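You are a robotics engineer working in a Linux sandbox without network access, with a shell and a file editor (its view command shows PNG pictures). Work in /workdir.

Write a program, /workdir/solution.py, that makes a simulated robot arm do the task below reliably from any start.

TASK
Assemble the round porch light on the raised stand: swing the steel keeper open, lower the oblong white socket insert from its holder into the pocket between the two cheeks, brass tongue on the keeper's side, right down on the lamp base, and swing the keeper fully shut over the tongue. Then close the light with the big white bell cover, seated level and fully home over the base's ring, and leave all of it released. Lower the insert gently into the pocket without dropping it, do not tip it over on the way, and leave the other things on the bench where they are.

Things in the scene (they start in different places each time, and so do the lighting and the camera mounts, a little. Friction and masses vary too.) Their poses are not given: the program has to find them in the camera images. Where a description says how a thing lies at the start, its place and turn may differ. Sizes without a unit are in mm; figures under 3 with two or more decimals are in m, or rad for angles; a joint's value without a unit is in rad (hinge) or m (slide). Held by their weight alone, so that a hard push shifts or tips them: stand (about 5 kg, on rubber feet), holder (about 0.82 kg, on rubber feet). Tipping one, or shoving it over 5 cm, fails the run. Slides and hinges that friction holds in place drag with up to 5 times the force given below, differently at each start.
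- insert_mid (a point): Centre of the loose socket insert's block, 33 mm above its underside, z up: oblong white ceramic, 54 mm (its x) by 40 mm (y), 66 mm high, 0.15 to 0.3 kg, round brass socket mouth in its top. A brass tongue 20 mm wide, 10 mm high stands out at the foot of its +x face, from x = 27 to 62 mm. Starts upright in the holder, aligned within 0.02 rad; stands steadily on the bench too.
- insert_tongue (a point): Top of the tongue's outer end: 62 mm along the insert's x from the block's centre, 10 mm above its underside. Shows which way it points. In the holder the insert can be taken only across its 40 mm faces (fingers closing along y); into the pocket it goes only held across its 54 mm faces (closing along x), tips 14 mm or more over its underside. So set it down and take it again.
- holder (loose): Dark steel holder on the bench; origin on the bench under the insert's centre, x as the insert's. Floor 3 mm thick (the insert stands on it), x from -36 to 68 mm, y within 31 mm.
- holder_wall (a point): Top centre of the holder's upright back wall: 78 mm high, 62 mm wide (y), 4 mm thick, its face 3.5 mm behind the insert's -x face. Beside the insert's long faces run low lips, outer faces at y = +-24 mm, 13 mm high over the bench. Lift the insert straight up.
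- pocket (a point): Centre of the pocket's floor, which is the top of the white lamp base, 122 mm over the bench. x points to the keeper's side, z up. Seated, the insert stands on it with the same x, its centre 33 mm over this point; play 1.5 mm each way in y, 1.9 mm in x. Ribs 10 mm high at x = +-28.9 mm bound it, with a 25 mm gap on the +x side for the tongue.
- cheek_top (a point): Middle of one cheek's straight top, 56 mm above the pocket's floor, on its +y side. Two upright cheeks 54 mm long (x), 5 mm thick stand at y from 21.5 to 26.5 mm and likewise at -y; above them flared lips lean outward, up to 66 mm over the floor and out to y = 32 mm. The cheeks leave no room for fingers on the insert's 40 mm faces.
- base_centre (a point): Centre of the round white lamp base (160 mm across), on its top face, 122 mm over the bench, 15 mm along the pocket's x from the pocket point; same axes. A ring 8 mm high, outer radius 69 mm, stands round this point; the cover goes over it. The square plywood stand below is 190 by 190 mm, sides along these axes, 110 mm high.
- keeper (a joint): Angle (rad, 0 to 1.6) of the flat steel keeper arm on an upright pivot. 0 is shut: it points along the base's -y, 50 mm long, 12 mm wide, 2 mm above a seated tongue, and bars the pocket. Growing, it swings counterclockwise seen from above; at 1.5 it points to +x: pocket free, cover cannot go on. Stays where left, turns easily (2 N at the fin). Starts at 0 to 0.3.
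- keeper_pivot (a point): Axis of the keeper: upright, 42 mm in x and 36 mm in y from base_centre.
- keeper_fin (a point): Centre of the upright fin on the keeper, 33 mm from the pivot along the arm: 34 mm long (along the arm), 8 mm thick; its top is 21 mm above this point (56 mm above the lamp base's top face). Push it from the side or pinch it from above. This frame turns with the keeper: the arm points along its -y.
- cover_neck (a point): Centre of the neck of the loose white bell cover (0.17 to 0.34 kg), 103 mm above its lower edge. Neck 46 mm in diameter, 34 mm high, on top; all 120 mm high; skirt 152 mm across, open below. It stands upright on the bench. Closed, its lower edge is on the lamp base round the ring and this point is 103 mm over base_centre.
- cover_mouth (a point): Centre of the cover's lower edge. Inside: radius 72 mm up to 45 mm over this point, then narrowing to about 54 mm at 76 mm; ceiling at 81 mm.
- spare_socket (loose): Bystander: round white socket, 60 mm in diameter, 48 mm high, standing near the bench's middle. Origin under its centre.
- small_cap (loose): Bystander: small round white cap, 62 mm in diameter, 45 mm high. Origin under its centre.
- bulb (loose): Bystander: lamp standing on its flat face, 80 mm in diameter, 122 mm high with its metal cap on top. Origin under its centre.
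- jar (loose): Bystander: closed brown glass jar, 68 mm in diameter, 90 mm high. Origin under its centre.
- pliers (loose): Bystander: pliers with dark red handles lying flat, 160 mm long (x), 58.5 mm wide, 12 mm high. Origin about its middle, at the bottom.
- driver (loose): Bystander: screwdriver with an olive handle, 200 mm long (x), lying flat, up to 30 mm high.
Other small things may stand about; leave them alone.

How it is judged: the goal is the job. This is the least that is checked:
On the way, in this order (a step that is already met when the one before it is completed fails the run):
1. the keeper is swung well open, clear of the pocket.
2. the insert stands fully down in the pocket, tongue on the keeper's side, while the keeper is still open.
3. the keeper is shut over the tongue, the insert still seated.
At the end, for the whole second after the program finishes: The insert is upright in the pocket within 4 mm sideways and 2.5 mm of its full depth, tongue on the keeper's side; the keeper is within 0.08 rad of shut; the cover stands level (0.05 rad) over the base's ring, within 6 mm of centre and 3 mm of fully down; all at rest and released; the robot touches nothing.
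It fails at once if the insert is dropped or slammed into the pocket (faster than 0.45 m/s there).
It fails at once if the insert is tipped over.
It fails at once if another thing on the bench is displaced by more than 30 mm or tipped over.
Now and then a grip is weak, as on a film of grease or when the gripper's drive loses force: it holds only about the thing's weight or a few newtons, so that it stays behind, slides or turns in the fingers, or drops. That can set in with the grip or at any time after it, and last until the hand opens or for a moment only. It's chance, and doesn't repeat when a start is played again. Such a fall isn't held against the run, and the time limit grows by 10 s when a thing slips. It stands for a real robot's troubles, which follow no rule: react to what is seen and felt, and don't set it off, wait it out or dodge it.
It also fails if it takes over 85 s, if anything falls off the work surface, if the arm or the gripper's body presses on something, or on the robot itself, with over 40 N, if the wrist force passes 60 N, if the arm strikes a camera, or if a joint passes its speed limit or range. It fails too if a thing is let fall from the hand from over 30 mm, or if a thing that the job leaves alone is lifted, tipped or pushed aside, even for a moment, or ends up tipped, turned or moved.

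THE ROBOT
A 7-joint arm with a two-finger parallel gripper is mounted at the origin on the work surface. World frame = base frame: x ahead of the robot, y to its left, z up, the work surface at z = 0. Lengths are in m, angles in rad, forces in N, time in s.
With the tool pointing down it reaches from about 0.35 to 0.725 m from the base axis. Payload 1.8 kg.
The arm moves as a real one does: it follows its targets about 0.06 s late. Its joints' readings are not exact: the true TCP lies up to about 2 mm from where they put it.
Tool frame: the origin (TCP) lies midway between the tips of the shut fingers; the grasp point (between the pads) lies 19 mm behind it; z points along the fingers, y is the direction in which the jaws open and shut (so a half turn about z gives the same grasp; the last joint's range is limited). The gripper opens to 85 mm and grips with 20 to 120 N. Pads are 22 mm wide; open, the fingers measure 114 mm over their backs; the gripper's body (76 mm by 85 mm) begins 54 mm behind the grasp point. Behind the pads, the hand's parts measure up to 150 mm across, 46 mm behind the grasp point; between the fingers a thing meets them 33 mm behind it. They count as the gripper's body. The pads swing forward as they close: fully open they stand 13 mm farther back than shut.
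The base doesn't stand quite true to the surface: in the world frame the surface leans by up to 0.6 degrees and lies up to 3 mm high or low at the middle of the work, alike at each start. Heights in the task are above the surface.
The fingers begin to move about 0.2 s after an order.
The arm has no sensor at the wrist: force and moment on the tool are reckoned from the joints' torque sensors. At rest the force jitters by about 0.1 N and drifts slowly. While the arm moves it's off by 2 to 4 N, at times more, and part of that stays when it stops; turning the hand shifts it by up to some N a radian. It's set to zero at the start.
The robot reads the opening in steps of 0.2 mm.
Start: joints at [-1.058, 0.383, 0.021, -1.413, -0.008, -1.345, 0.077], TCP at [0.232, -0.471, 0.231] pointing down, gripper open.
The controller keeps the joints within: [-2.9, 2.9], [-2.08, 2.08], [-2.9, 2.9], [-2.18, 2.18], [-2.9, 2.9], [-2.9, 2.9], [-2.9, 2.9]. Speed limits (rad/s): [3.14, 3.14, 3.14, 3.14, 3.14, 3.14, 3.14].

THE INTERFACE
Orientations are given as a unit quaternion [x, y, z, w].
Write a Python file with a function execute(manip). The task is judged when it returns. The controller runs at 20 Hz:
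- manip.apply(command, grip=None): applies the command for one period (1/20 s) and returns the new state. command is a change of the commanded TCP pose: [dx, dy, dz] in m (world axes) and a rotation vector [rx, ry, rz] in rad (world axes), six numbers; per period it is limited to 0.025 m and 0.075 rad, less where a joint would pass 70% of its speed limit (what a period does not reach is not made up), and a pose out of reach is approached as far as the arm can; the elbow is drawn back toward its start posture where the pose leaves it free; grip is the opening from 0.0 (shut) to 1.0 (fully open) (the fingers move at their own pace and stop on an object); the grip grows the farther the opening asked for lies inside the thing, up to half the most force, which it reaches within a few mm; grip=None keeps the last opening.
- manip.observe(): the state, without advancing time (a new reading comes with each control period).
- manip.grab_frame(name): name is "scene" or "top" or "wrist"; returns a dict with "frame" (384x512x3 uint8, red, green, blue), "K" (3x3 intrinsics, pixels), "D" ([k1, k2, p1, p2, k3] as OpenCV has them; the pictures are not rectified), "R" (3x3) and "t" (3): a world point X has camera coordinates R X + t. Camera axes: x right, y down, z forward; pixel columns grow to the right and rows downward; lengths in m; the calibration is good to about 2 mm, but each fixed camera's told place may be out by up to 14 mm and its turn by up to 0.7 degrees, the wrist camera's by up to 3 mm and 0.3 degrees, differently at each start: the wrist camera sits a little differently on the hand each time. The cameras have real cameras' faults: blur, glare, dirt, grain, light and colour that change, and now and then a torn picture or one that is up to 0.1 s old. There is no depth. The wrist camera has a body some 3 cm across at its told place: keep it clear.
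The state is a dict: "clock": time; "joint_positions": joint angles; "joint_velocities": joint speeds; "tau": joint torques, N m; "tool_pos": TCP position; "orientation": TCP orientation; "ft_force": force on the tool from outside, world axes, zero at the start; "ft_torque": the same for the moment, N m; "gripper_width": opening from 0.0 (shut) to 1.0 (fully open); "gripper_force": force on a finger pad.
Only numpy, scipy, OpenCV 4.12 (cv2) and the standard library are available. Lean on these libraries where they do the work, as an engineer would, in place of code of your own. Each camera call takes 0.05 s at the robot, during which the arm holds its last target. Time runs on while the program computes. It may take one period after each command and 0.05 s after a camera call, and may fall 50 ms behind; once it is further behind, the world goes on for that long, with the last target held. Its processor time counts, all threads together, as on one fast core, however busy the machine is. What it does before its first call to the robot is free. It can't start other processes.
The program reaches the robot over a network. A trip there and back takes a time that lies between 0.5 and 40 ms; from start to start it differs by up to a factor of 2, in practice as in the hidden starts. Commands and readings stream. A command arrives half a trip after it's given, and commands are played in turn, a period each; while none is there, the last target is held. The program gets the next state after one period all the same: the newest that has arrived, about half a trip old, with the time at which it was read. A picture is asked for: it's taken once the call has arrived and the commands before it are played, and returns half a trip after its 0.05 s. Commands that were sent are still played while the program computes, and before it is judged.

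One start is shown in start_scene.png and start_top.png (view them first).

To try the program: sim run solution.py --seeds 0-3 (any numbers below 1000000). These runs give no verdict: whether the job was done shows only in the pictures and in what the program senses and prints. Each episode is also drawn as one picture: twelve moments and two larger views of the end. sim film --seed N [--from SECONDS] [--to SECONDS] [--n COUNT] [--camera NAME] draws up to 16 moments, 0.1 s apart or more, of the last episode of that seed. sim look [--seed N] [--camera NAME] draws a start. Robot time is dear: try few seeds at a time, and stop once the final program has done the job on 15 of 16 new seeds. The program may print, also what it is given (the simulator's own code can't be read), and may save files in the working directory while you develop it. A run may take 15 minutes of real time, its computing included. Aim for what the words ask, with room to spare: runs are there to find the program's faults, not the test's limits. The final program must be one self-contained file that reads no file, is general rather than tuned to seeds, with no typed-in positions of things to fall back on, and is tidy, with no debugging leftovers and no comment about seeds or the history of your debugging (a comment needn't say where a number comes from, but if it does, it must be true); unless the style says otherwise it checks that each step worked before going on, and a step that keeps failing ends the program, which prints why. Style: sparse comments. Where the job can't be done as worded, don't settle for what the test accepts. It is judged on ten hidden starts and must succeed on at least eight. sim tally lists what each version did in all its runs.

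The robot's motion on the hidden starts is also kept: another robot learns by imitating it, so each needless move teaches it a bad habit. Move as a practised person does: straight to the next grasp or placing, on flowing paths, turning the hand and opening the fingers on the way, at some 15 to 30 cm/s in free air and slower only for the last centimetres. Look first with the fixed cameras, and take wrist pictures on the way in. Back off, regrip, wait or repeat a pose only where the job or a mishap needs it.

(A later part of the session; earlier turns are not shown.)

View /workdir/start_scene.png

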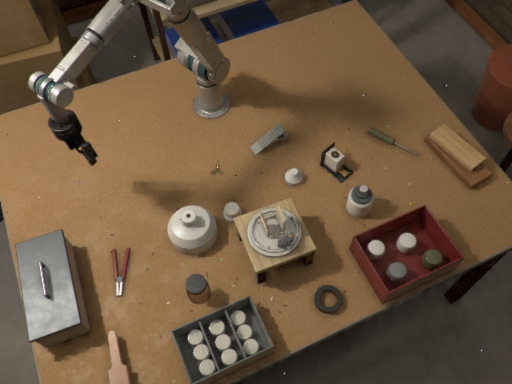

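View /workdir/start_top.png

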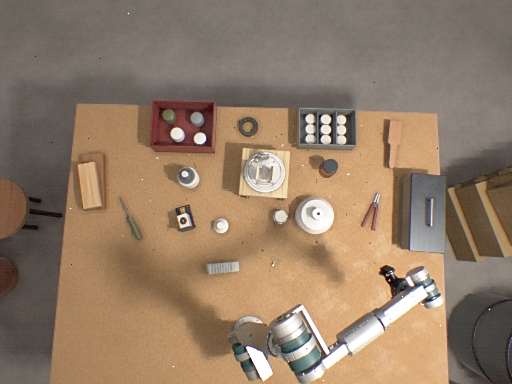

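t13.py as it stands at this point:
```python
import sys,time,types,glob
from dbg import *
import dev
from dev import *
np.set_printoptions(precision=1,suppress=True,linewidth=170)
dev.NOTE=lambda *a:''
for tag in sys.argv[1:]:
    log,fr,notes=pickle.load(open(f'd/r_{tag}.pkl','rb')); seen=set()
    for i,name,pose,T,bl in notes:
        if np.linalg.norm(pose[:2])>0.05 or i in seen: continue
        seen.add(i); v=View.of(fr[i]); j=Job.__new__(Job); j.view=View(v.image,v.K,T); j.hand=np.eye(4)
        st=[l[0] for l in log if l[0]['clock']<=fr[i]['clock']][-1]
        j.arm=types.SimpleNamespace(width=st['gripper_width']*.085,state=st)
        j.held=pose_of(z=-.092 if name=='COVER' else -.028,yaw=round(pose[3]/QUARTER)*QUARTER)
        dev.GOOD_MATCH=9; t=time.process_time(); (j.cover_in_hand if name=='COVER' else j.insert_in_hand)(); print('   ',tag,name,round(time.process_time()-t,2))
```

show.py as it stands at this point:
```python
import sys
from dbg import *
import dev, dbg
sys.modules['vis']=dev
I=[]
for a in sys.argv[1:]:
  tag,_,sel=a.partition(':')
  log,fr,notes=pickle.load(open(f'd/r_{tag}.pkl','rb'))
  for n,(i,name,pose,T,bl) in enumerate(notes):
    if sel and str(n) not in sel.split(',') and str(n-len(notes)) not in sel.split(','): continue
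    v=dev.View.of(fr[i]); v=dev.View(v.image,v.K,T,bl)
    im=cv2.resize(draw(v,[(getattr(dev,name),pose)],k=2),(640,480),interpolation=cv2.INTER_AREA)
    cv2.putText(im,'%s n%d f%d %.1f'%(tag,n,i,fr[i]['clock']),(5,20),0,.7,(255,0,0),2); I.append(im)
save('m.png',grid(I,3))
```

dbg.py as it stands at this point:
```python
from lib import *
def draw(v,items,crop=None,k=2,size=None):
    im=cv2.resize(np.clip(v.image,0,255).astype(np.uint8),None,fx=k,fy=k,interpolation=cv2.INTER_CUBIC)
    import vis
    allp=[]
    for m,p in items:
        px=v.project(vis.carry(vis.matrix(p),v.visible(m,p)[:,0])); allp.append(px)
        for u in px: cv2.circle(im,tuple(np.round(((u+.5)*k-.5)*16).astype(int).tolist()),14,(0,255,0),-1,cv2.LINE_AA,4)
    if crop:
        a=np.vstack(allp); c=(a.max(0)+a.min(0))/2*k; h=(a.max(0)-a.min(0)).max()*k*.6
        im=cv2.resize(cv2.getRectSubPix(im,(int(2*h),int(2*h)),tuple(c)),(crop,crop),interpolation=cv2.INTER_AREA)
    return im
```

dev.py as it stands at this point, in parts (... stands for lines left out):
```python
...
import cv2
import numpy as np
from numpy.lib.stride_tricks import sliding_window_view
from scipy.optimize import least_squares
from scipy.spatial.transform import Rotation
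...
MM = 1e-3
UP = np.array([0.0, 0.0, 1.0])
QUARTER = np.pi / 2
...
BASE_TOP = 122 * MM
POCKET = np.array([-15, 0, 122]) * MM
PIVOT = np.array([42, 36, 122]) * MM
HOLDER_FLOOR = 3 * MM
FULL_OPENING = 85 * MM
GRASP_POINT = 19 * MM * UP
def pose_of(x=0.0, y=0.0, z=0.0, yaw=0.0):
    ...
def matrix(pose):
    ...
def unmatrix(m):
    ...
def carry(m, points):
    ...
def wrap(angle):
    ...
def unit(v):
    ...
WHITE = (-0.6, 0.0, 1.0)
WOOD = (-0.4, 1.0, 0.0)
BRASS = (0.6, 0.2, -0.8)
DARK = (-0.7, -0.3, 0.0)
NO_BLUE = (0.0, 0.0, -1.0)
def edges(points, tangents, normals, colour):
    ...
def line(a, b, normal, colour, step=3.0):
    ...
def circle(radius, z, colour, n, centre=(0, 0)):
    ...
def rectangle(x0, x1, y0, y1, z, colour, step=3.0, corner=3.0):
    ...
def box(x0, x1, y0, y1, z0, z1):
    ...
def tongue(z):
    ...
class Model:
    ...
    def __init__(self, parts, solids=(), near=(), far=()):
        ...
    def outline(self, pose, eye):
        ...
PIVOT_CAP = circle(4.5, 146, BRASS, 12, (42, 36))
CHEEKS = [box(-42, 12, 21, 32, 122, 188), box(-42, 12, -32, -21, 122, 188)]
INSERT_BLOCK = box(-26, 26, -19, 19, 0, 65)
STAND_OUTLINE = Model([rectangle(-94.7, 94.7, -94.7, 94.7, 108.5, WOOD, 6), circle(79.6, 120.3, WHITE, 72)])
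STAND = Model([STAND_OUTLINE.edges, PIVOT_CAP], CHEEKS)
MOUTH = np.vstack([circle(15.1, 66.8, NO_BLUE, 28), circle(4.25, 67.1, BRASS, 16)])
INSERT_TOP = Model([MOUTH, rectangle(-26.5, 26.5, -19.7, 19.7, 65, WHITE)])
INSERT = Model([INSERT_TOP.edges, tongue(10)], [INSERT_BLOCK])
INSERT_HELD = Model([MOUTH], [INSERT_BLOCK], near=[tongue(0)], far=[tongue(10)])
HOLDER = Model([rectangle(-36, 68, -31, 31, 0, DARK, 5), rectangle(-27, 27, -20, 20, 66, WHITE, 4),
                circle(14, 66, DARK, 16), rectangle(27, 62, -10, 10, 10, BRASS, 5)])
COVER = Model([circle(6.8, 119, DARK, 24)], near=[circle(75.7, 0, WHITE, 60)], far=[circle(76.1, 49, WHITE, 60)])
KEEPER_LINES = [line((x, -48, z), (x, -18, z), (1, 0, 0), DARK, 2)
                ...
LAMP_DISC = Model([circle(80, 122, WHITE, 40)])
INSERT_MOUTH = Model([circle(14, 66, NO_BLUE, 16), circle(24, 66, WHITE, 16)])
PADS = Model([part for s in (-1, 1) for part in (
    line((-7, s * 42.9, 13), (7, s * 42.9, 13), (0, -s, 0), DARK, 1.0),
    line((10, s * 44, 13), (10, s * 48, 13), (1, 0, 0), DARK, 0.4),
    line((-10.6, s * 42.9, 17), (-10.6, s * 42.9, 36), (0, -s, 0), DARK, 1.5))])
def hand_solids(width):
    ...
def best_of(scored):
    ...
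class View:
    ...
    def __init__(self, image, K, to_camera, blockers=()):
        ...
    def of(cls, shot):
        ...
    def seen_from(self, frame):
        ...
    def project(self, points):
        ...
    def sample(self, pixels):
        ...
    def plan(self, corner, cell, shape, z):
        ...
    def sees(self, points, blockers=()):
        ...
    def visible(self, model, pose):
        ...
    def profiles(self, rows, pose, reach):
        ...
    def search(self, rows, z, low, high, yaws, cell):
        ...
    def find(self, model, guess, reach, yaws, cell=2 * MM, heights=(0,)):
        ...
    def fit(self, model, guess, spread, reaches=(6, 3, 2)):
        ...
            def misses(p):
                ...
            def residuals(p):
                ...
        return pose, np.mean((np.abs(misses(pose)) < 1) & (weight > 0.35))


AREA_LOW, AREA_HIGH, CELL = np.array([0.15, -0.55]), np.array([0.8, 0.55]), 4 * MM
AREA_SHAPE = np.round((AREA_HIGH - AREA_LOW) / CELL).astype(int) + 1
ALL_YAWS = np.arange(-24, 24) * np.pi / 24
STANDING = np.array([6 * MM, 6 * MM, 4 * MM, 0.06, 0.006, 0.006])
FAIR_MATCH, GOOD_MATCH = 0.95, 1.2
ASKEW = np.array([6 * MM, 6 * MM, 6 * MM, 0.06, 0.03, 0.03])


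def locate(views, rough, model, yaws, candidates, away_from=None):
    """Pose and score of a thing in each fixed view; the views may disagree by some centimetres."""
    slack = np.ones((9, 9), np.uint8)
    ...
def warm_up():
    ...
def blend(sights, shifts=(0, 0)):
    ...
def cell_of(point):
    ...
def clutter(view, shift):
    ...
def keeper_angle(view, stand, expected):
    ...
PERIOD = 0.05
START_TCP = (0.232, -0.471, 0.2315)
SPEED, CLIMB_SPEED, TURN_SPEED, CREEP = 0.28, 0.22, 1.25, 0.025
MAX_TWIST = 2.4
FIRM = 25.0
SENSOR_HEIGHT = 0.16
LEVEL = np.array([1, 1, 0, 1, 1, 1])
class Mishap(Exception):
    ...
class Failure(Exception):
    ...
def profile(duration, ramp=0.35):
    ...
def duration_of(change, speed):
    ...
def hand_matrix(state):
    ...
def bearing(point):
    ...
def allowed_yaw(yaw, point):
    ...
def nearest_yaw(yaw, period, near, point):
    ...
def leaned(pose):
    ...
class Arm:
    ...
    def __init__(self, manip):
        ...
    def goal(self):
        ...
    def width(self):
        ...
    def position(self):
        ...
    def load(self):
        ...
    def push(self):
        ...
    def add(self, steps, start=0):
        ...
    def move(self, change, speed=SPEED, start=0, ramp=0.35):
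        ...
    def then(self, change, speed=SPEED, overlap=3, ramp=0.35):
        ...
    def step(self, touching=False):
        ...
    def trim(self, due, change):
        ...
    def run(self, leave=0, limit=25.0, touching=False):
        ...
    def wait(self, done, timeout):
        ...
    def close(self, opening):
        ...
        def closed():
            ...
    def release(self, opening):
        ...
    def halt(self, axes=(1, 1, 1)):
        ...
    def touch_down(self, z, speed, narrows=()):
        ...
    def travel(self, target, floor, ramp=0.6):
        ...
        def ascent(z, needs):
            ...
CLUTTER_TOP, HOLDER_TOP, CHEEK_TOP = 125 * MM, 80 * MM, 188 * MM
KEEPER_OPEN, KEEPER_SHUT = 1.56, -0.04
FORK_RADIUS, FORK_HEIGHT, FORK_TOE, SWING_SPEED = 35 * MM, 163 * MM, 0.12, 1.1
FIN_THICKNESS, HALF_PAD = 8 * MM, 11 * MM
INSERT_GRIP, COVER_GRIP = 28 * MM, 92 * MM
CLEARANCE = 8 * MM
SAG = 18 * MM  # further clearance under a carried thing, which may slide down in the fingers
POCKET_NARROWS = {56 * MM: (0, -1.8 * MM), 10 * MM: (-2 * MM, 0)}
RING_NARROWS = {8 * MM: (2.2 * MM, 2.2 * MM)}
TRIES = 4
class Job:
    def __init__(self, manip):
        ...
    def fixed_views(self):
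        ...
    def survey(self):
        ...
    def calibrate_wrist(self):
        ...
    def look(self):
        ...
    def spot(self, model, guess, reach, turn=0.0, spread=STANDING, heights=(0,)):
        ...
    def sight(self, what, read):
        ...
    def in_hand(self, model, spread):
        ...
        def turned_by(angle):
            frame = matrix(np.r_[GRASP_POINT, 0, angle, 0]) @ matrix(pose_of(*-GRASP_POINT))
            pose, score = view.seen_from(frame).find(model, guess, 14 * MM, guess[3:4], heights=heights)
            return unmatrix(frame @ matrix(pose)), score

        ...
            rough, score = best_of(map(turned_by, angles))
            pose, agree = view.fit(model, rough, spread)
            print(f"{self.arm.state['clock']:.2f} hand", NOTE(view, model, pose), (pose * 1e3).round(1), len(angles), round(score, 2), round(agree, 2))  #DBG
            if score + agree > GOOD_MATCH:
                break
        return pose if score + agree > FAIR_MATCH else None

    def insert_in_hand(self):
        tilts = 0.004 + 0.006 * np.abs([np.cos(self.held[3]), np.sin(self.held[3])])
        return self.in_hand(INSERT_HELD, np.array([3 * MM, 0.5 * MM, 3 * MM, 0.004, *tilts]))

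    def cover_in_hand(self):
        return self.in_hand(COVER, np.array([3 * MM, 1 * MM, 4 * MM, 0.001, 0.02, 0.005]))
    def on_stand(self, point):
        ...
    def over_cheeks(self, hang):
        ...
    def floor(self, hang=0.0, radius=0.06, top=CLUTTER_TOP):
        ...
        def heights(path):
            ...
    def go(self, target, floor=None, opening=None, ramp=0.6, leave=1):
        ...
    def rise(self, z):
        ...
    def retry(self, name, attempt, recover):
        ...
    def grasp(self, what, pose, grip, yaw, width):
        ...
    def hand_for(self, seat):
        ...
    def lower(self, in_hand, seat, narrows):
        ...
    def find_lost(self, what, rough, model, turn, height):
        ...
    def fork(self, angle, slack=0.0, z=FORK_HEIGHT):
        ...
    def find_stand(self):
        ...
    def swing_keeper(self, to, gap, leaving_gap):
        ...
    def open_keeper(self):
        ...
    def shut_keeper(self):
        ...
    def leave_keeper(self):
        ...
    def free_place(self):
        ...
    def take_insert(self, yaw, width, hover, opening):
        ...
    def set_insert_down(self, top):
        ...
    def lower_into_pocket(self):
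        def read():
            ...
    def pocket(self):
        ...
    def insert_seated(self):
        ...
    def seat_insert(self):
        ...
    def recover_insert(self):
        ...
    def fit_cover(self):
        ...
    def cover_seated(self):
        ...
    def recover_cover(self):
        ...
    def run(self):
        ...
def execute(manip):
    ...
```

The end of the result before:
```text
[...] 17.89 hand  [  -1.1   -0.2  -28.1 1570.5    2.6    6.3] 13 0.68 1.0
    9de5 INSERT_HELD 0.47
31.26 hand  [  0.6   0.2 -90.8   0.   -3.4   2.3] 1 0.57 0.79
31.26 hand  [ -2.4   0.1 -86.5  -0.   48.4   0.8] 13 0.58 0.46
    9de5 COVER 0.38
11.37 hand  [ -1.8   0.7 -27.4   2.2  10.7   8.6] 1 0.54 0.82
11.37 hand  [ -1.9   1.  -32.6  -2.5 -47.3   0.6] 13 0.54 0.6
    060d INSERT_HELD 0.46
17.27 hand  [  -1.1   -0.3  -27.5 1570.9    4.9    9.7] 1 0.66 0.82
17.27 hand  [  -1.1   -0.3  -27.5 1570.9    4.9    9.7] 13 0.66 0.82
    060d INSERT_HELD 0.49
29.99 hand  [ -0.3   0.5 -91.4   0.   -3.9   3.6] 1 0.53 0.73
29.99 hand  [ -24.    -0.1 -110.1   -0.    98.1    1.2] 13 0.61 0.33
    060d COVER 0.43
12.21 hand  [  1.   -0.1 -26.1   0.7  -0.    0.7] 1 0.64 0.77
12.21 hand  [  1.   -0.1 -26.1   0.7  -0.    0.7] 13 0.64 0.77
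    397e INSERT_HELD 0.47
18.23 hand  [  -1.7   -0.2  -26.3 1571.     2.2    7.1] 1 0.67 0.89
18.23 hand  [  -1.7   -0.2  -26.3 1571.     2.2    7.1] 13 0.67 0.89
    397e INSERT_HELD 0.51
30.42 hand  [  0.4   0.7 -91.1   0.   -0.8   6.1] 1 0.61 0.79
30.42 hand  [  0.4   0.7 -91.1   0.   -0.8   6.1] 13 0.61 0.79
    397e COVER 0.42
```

```bash
cd /workdir && python3 - <<'E'
s=open('dev.py').read()
def B(a,b,new):
    global s
    i=s.index(a); j=s.index(b,i); s=s[:i]+new+s[j:]
B("            pose, score = view.seen_from(frame)","    def insert_in_hand",'''            rough, score = view.seen_from(frame).find(model, guess, 14 * MM, guess[3:4], heights=heights)
            pose, agree = view.fit(model, unmatrix(frame @ matrix(rough)), spread)
            return pose, score + agree

        found = turned_by(0)
        if found[1] < GOOD_MATCH:
            found = best_of([found] + [turned_by(side * k * 0.06) for side in (-1, 1) for k in range(1, 6)])
        pose, match = found
        print(f"{self.arm.state['clock']:.2f} hand", NOTE(view, model, pose), (pose * 1e3).round(1), round(match, 2))  #DBG
        return pose if match > FAIR_MATCH else None

''')
s=s.replace("GOOD_MATCH = 0.95, 1.2","GOOD_MATCH = 0.95, 1.15")
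open('dev.py','w').write(s)
E
python3 t13.py 3646 9c39 9de5 060d | paste - - | cut -c1-130; cat dev.py logger.txt inj_c.txt > inj_c.py; sim run inj_c.py --seeds 13 | tee -a runs.txt
```

```text
14.28 hand  [ -0.3   0.4 -27.8   7.1   6.    5.7] 1.65	    3646 INSERT_HELD 0.52
20.19 hand  [  -1.3   -0.   -25.3 1571.6    2.1   12.6] 1.37	    3646 INSERT_HELD 0.53
23.15 hand  [  -2.    -0.1  -25.9 1571.6    1.3   14.9] 1.47	    3646 INSERT_HELD 0.63
27.95 hand  [  -0.3   -0.2  -27.9 1569.7    5.8    6.1] 1.54	    3646 INSERT_HELD 0.56
29.56 hand  [  -4.8   -0.4  -26.7 1569.4    7.8  106.3] 1.48	    3646 INSERT_HELD 0.61
30.51 hand  [  -4.8   -0.4  -26.7 1569.3    7.9  106.1] 1.46	    3646 INSERT_HELD 0.52
32.62 hand  [  -4.8   -0.4  -26.8 1569.     8.1  105.5] 1.48	    3646 INSERT_HELD 0.61
34.57 hand  [  -4.8   -0.4  -26.7 1569.4    7.9  105.6] 1.46	    3646 INSERT_HELD 0.58
37.17 hand  [  -9.3   -0.1  -28.1 1568.9    2.1  155.4] 1.35	    3646 INSERT_HELD 0.54
37.17 hand  [  -8.9   -0.1  -28.5 1574.3    0.6  145.3] 1.35	    3646 INSERT_HELD 0.56
37.17 hand  [  -9.3   -0.2  -28.1 1568.8    2.8  155.2] 1.35	    3646 INSERT_HELD 0.58
38.33 hand  [  -9.3   -0.2  -28.1 1568.7    2.6  154.5] 1.35	    3646 INSERT_HELD 0.59
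38.33 hand  [  -4.8   -0.3  -28.1 1573.6    4.4   87.8] 1.38	    3646 INSERT_HELD 0.65
38.33 hand  [  -8.9   -0.1  -28.5 1574.2    0.7  144.3] 1.37	    3646 INSERT_HELD 0.65
12.65 hand  [ -1.3   0.  -49.    0.6  11.1   0.5] 1.48	    9c39 INSERT_HELD 0.57
18.16 hand  [  -2.     0.1  -46.1 1571.    -2.3    8. ] 1.65	    9c39 INSERT_HELD 0.64
20.46 hand  [  -2.5    0.   -46.  1572.1   -1.4   14.6] 1.57	    9c39 INSERT_HELD 0.51
31.18 hand  [   0.4    0.8 -105.6    0.    -2.5    6.5] 1.52	    9c39 COVER 0.49
32.98 hand  [  -0.2    0.5 -105.6   -0.     2.1    4. ] 1.35	    9c39 COVER 0.5
11.48 hand  [ -1.6  -0.  -27.7  -1.4  16.4   0. ] 1.25	    9de5 INSERT_HELD 0.57
17.89 hand  [  -1.1   -0.2  -28.1 1570.5    2.6    6.3] 1.68	    9de5 INSERT_HELD 0.54
31.26 hand  [  0.6   0.2 -90.8   0.   -3.4   2.3] 1.35	    9de5 COVER 0.47
11.37 hand  [ -1.8   0.7 -27.4   2.2  10.7   8.6] 1.35	    060d INSERT_HELD 0.54
17.27 hand  [  -1.1   -0.3  -27.5 1570.9    4.9    9.7] 1.47	    060d INSERT_HELD 0.54
29.99 hand  [ -0.3   0.5 -91.4   0.   -3.9   3.6] 1.26	    060d COVER 0.58
seed 13: stopped at 85.00 s: out of time (85.0 s, 1.07 s of it while the program computed)
  peaks (forces smoothed over 0.04 s; joint_speed as a share of its limit): {'wrist_N': 11.44, 'joint_speed': 0.46}
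  printed:
    pads [ 0.3 -2.8  1.7 -1.2 -0.  -0.1] 0.9594594594594594 [ 75.3  -0.7 143.7]
    3.21 spot STAND_OUTLINE [ 649.4  -30.8   -2.1 -148.1   -4.5    3. ] [ -7.   -4.7  -2.1 -17.2] 0.56 0.81
       fin 0.0 3.51 2.56 expected 0.15
    place [0.586 0.194] 0.08150079 False
    swing lag 2.8 lead 5.7 1.0
    6.17 spot STAND [ 649.9  -30.3   -2.7 -149.3   -4.8   -2.9] [ 0.5  0.5 -0.6 -1.2] 0.48 0.94
       fin 1.08 3.49 2.96 expected 1.04
    keeper 1.08
    opening the keeper: the keeper stands at 1.08 rad
    6.67 spot STAND [ 649.9  -30.5   -2.7 -148.    -5.1   -4.4] [ 0.5  0.3 -0.6  0.1] 0.5 0.92
       fin 1.09 2.95 2.73 expected 1.08
    swing lag -0.4 lead 14.1 1.5
    9.02 spot STAND [ 650.5  -29.4   -2.4 -148.3   -7.9    1.7] [ 0.5  1.2  0.3 -0.3] 0.45 0.86
       fin 1.59 3.26 2.2 expected 1.57
    keeper 1.59
    10.93 spot INSERT [471.8 270.6   0.9 368.2  -2.6   1.5] [ -1.    1.7   0.9 -24.5] 0.72 0.9
    grasp insert 39.2 63 [-0.5 -0.7 -0.5]
    13.97 hand INSERT_HELD [ -0.2   0.5 -28.    8.    6.4   6.7] 1.66
    set down -0.4
    16.78 spot INSERT [ 586.1  192.4   -2.1 -127.4    3.9   -1.2] [ 0.2 -2.1  0.  20.5] 0.71 0.84
    grasp insert 53.0 65 [-0.3 -0.1 -2.2]
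    19.88 hand INSERT_HELD [  -0.8    0.   -25.1 1571.5    2.8    9.9] 1.41
    19.88 spot STAND [ 648.7  -31.3   -3.3 -146.     1.3    1.8] [-1.3 -0.8 -0.5  2. ] 0.44 0.77
    seating the insert: INJECT give up
    22.84 hand INSERT_HELD [  -1.3   -0.1  -25.5 1572.3    1.7   11.5] 1.51
    set down -0.2
    24.54 spot INSERT [ 586.9  193.2   -2.8 -144.     2.6    0.7] [ 0.8 -2.1 -0.7  2. ] 0.69 0.8
    grasp insert 53.0 65 [ 0.7 -2.2  0.9]
    27.64 hand INSERT_HELD [  -2.4   -0.1  -27.7 1571.5    3.5    8.8] 1.44
    27.64 spot STAND [ 648.7  -31.5   -3.3 -145.5    0.8    0.8] [-0.  -0.2 -0.   0.4] 0.42 0.8
    lower short 57.2 [ 0.7 -0.7 57.2] [ 1.    0.69  5.05  0.32 -0.   -0.09] [-37.  37.   0.]
    28.85 hand INSERT_HELD [  -2.8   -0.1  -27.9 1572.     3.6   10.1] 1.51
    it caught on the way down
    lower short 1.3 [ 0.7 -0.4  1.3] [ 2.44  0.84  6.34  0.15  0.07 -0.33] [-83.  -2.   0.]
    32.55 spot INSERT_HELD [ 634.9  -28.9  119.3 -145.8    4.     1.3] [ 1.   0.6  0.6 -0.3] 0.68 0.84
    swing lag -2.9 lead 4.4 1.0
    36.76 spot STAND [ 649.2  -31.1   -2.2 -147.5   -3.3    0.5] [ 0.5  0.4  1.1 -2. ] 0.52 0.73
       fin 0.16 3.26 2.07 expected 0.14
    keeper 0.16
    shutting the keeper: the keeper stands at 0.16 rad
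    37.26 spot STAND [ 649.   -30.8   -2.5 -146.8   -1.8    2.1] [ 0.4  0.8  0.8 -1.3] 0.59 0.78
       fin 0.16 3.53 2.67 expected 0.16
    swing lag 1.2 lead 2.8 1.5
    39.26 spot STAND [ 648.8  -30.2   -2.5 -150.5   -1.5    7.3] [-0.2  0.6 -0.  -3.6] 0.6 0.77
       fin -0.03 4.19 2.93 expected -0.01
    keeper -0.03
    40.92 spot COVER [  476.9  -247.3    -3.2 -1880.4    -0.3     2.2] [ 0.1 -0.2 -3.2 -2.7] 0.81 1.0
    grasp cover 44.5 49 [0.4 0.4 0.1]
    44.37 hand COVER [  0.8  -0.  -91.6  -2.7  -2.   -0.7] 1.42
    fitting the cover: INJECT give up
    49.88 spot COVER [ 477.1 -248.2   -4.3    0.    -1.3   -2. ] [ 1.3 -0.2 -1.9  0. ] 0.82 1.0
    50.73 spot COVER [  477.2  -248.     -3.4 -1877.7     0.4     2.2] [ 0.1  0.2  0.9 -0. ] 0.84 0.95
    grasp cover 44.5 49 [-0.   0.2  0.5]
    54.13 hand COVER [  0.6   0.1 -91.7  -0.   -1.9  -0.1] 1.44
    lower short 8.7 [ 0.6 -0.1  8.7] [-0.13  0.86  7.44  0.29  0.08  0.12] [-6. 10.  0.]
    55.93 hand COVER [  7.5  -0.2 -88.8  -0.  -46.1  -2.5] 1.06
    it has shifted in the fingers
    it caught on the way down
    lower short 13.7 [ 0.9 -3.  13.7] [0.29 1.61 8.37 0.27 0.03 0.01] [-12. -15.   0.]
    57.18 hand COVER [  1.7   0.1 -92.   -0.  -12.6   0.9] 1.02
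    it has shifted in the fingers
    it caught on the way down
    lower short 7.9 [ 1.  -0.2  7.9] [ 1.56  0.72  5.26 -0.08  0.2  -0.21] [-114.  -50.    0.]
    59.13 hand COVER [  1.5   0.2 -91.9  -0.  -10.    1.7] 1.14
    it caught on the way down
    lower short 8.4 [ 0.3 -0.2  8.4] [-0.73  0.83  7.14  0.14 -0.08 -0.06] [ 37. -10.   0.]
    61.19 hand COVER [  0.4   0.2 -92.   -0.   -0.3   1.8] 1.15
    it caught on the way down
    fitting the cover: it does not go down
    66.70 spot COVER [ 477.7 -247.4   -4.3   -0.    -1.7   -1.9] [-1.1  0.6 -1.9 -0. ] 0.83 1.0
    67.55 spot COVER [  477.7  -247.3    -3.5 -1877.6     0.5     2.2] [0.1 0.2 0.8 0. ] 0.84 0.95
    grasp cover 44.5 49 [-0.   0.2  0.8]
    70.95 hand COVER [  0.5   0.1 -92.    0.   -1.3   0.6] 1.43
    fitting the cover: INJECT give up
    76.41 spot COVER [ 477.6 -247.5   -4.3    0.    -1.3   -2.5] [-1.2  0.5 -1.8  0. ] 0.83 1.0
    77.26 spot COVER [  477.7  -247.2    -3.5 -1877.6     0.5     2. ] [0.1 0.3 0.8 0. ] 0.84 0.94
    grasp cover 44.5 49 [0.  0.3 0.8]
    80.67 hand COVER [  0.5  -0.  -92.1   0.    0.5  -0.7] 1.43
    lower short 8.2 [1.5 1.  8.2] [ 1.46  1.25  6.01  0.31 -0.01 -0.13] [-60.  -0.   0.]
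    82.67 hand COVER [ -0.4  -0.2 -88.3   0.   23.4  -2. ] 1.13
    it has shifted in the fingers
    it caught on the way down
    lower short 5.2 [ 0.7 -1.9  5.2] [-0.53 -0.88  6.15  0.16  0.17  0.02] [-7. 62.  0.]
seed 13 drawn, picture: /workdir/pics/film_35_13.png
1 run
```

```bash
cd /workdir && sim film --seed 13 --from 53.5 --to 57 --n 6 --camera wrist; ls -t pics | head -2; python3 show.py 9c39:-3,-2 b162:-2 397e:-2 060d:-2 9de5:-2
```

View /workdir/m.png

```text
picture: /workdir/pics/part_0_13.png
part_0_13.png
film_35_13.png
```

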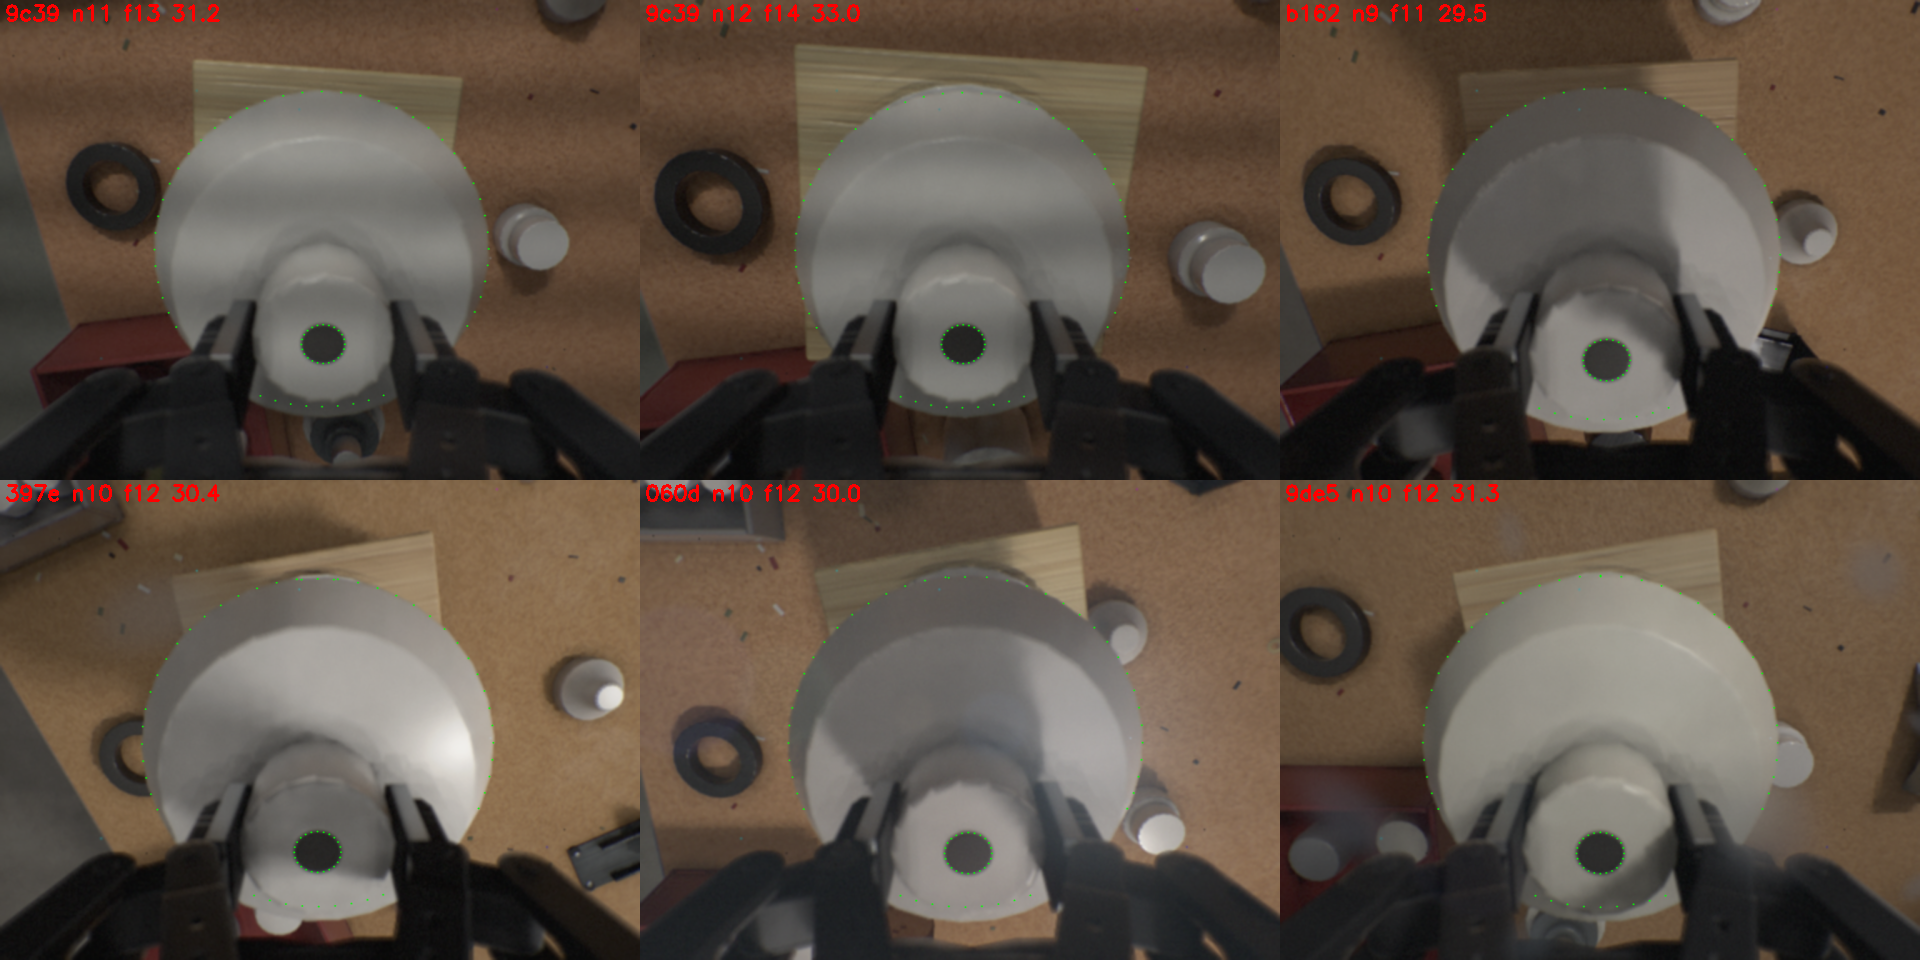

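```bash
cd /workdir && cat > t14.py <<'E'
import sys,time,types,glob
from dbg import *
import dev
from dev import *
np.set_printoptions(precision=1,suppress=True,linewidth=190,sign=' ',floatmode='fixed')
def arcs(r,z,a0,a1):
    c=circle(r,z,WHITE,120); a=np.degrees(np.abs(np.arctan2(c[:,2,1],c[:,2,0]))); return c[(a>=a0)&(a<=a1)]
M={k:Model([circle(6.8,119,DARK,24)],near=[arcs(75.7,0,k,180)],far=[arcs(76.1,49,0,130)]) for k in (35,45)}
BOARD=Model([rectangle(-94.7,94.7,-94.7,94.7,108.5,WOOD,4)])
solids=[box(-78*np.cos(a),78*np.cos(a),-78*np.sin(a),78*np.sin(a),-1,50) for a in np.radians([15,30,45,60,75])]
solids=[box(-83*np.cos(a),83*np.cos(a),-83*np.sin(a),83*np.sin(a),-1,50) for a in np.radians([15,30,45,60,75])]
for tag in '9487 fc36 09ff ecb6 b162 3355 4aa6 9de5 060d 397e 9bdc 9c39'.split():
    log,fr,notes=pickle.load(open(f'd/r_{tag}.pkl','rb'))
    stand=[n[2] for n in notes if n[1]=='STAND' and len(n[4])>1][-1]
    s2=[n[2] for n in notes if n[1]=='STAND'][-1]
    mount=None
    for i,name,pose,T,bl in notes:
        if name!='COVER' or np.linalg.norm(pose[:2])>0.05: continue
        v=View.of(fr[i]); h=View(v.image,v.K,T,bl)
        told=View.of(fr[2]).to_camera@hand_matrix(log[0][0]); hand=np.linalg.inv(v.to_camera)@told
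        out=[]
        for m in (COVER,M[35],M[45]):
            p,a=h.fit(m,pose*[1,1,1,0,0,0],np.array([3*MM,MM,4*MM,.001,.02,.005])); out.append(np.r_[p[[0,1,2,4]]*1e3,a*10])
        w=View(v.image,v.K,T@np.linalg.inv(hand),[(hand,hand_solids(.044)),(hand@matrix(p),solids)])
        s,a=w.fit(BOARD,stand,np.array([3*MM,3*MM,1*MM,.01,.002,.002]))
        c=lambda s:carry(matrix(s),BASE_TOP*UP)
        print(tag,*out,'stand',(c(s)-c(stand))*1e3,round(a,2),len(w.visible(BOARD,s)),'shutlook',(c(s2)-c(stand))[:2]*1e3)
E
python3 t14.py
```

```text
9487 [  0.2   0.8 -92.2   0.3   7.5] [  0.1   0.9 -92.2   0.9   8.6] [  0.1   0.9 -92.2   0.9   8.6] stand [ 1.3  0.5  0.2] 0.97 67 shutlook [-0.2  0.5]
fc36 [ -0.1   0.1 -91.6  -4.9   6.4] [ -0.2   0.1 -91.7  -4.1   8.5] [ -0.2   0.1 -91.7  -4.1   8.5] stand [ 0.4 -0.3 -0.2] 0.84 69 shutlook [-0.1  0.3]
09ff [  0.3   0.8 -91.5  -1.9   8.3] [  0.4   0.8 -91.6  -3.6   9.3] [  0.4   0.8 -91.6  -3.6   9.3] stand [-0.1 -0.1 -0.4] 0.88 68 shutlook [-0.4  0.2]
ecb6 [  0.8   0.8 -91.0  -1.9   8.7] [  0.9   0.8 -91.0  -2.3   9.9] [  0.9   0.8 -91.0  -2.3   9.9] stand [ 0.4 -0.0 -0.6] 1.0 66 shutlook [-0.3  0.2]
b162 [  0.4   0.6 -91.4  -2.0   8.2] [  0.5   0.6 -91.6  -4.2   9.6] [  0.5   0.6 -91.6  -4.2   9.6] stand [ 1.4  0.0 -0.2] 0.79 66 shutlook [-0.2  0.2]
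3355 [  0.0   0.8 -91.2   1.5   7.7] [  0.1   0.8 -91.5  -1.0   8.5] [  0.1   0.8 -91.5  -1.0   8.5] stand [ 1.0  0.9 -0.7] 0.83 69 shutlook [-0.2  0.3]
4aa6 [  1.6  -0.0 -92.4 -11.4   7.6] [  1.8  -0.0 -92.5 -13.2   9.0] [  1.8  -0.0 -92.5 -13.2   9.0] stand [ 0.1  0.2  0.1] 0.81 68 shutlook [-0.1  0.2]
9de5 [  0.6   0.2 -90.9  -3.4   7.9] [  0.6   0.3 -91.0  -4.9   9.0] [  0.6   0.3 -91.0  -4.9   9.0] stand [ 0.1  0.6 -1.1] 1.0 68 shutlook [-0.3  0.3]
060d [ -0.3   0.5 -91.3  -3.8   7.3] [ -0.4   0.5 -91.4  -3.8   8.1] [ -0.4   0.5 -91.4  -3.8   8.1] stand [ 0.4  0.5 -0.2] 0.74 69 shutlook [-0.5  0.4]
397e [  0.4   0.7 -91.1  -1.3   7.8] [  0.5   0.7 -91.2  -2.1   9.7] [  0.5   0.7 -91.2  -2.1   9.7] stand [ 1.2  0.3 -0.3] 0.94 68 shutlook [-0.4  0.4]
9bdc [  0.5   0.0 -91.3  -2.5   8.2] [  0.5   0.0 -91.4  -2.6  10.0] [  0.5   0.0 -91.4  -2.6  10.0] stand [-0.5  0.4 -0.6] 1.0 68 shutlook [-0.0  0.1]
9c39 [   0.4    0.8 -105.6   -2.6    8.8] [   0.5    0.8 -105.7   -4.0   10.0] [   0.5    0.8 -105.7   -4.0   10.0] stand [ 0.5  0.1 -0.9] 1.0 67 shutlook [-0.6  0.5]
9c39 [  -0.3    0.5 -105.7    2.2    7.4] [  -0.2    0.5 -105.8    0.7    7.9] [  -0.2    0.5 -105.8    0.7    7.9] stand [ 0.0  0.0 -0.3] 1.0 84 shutlook [-0.6  0.5]
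```

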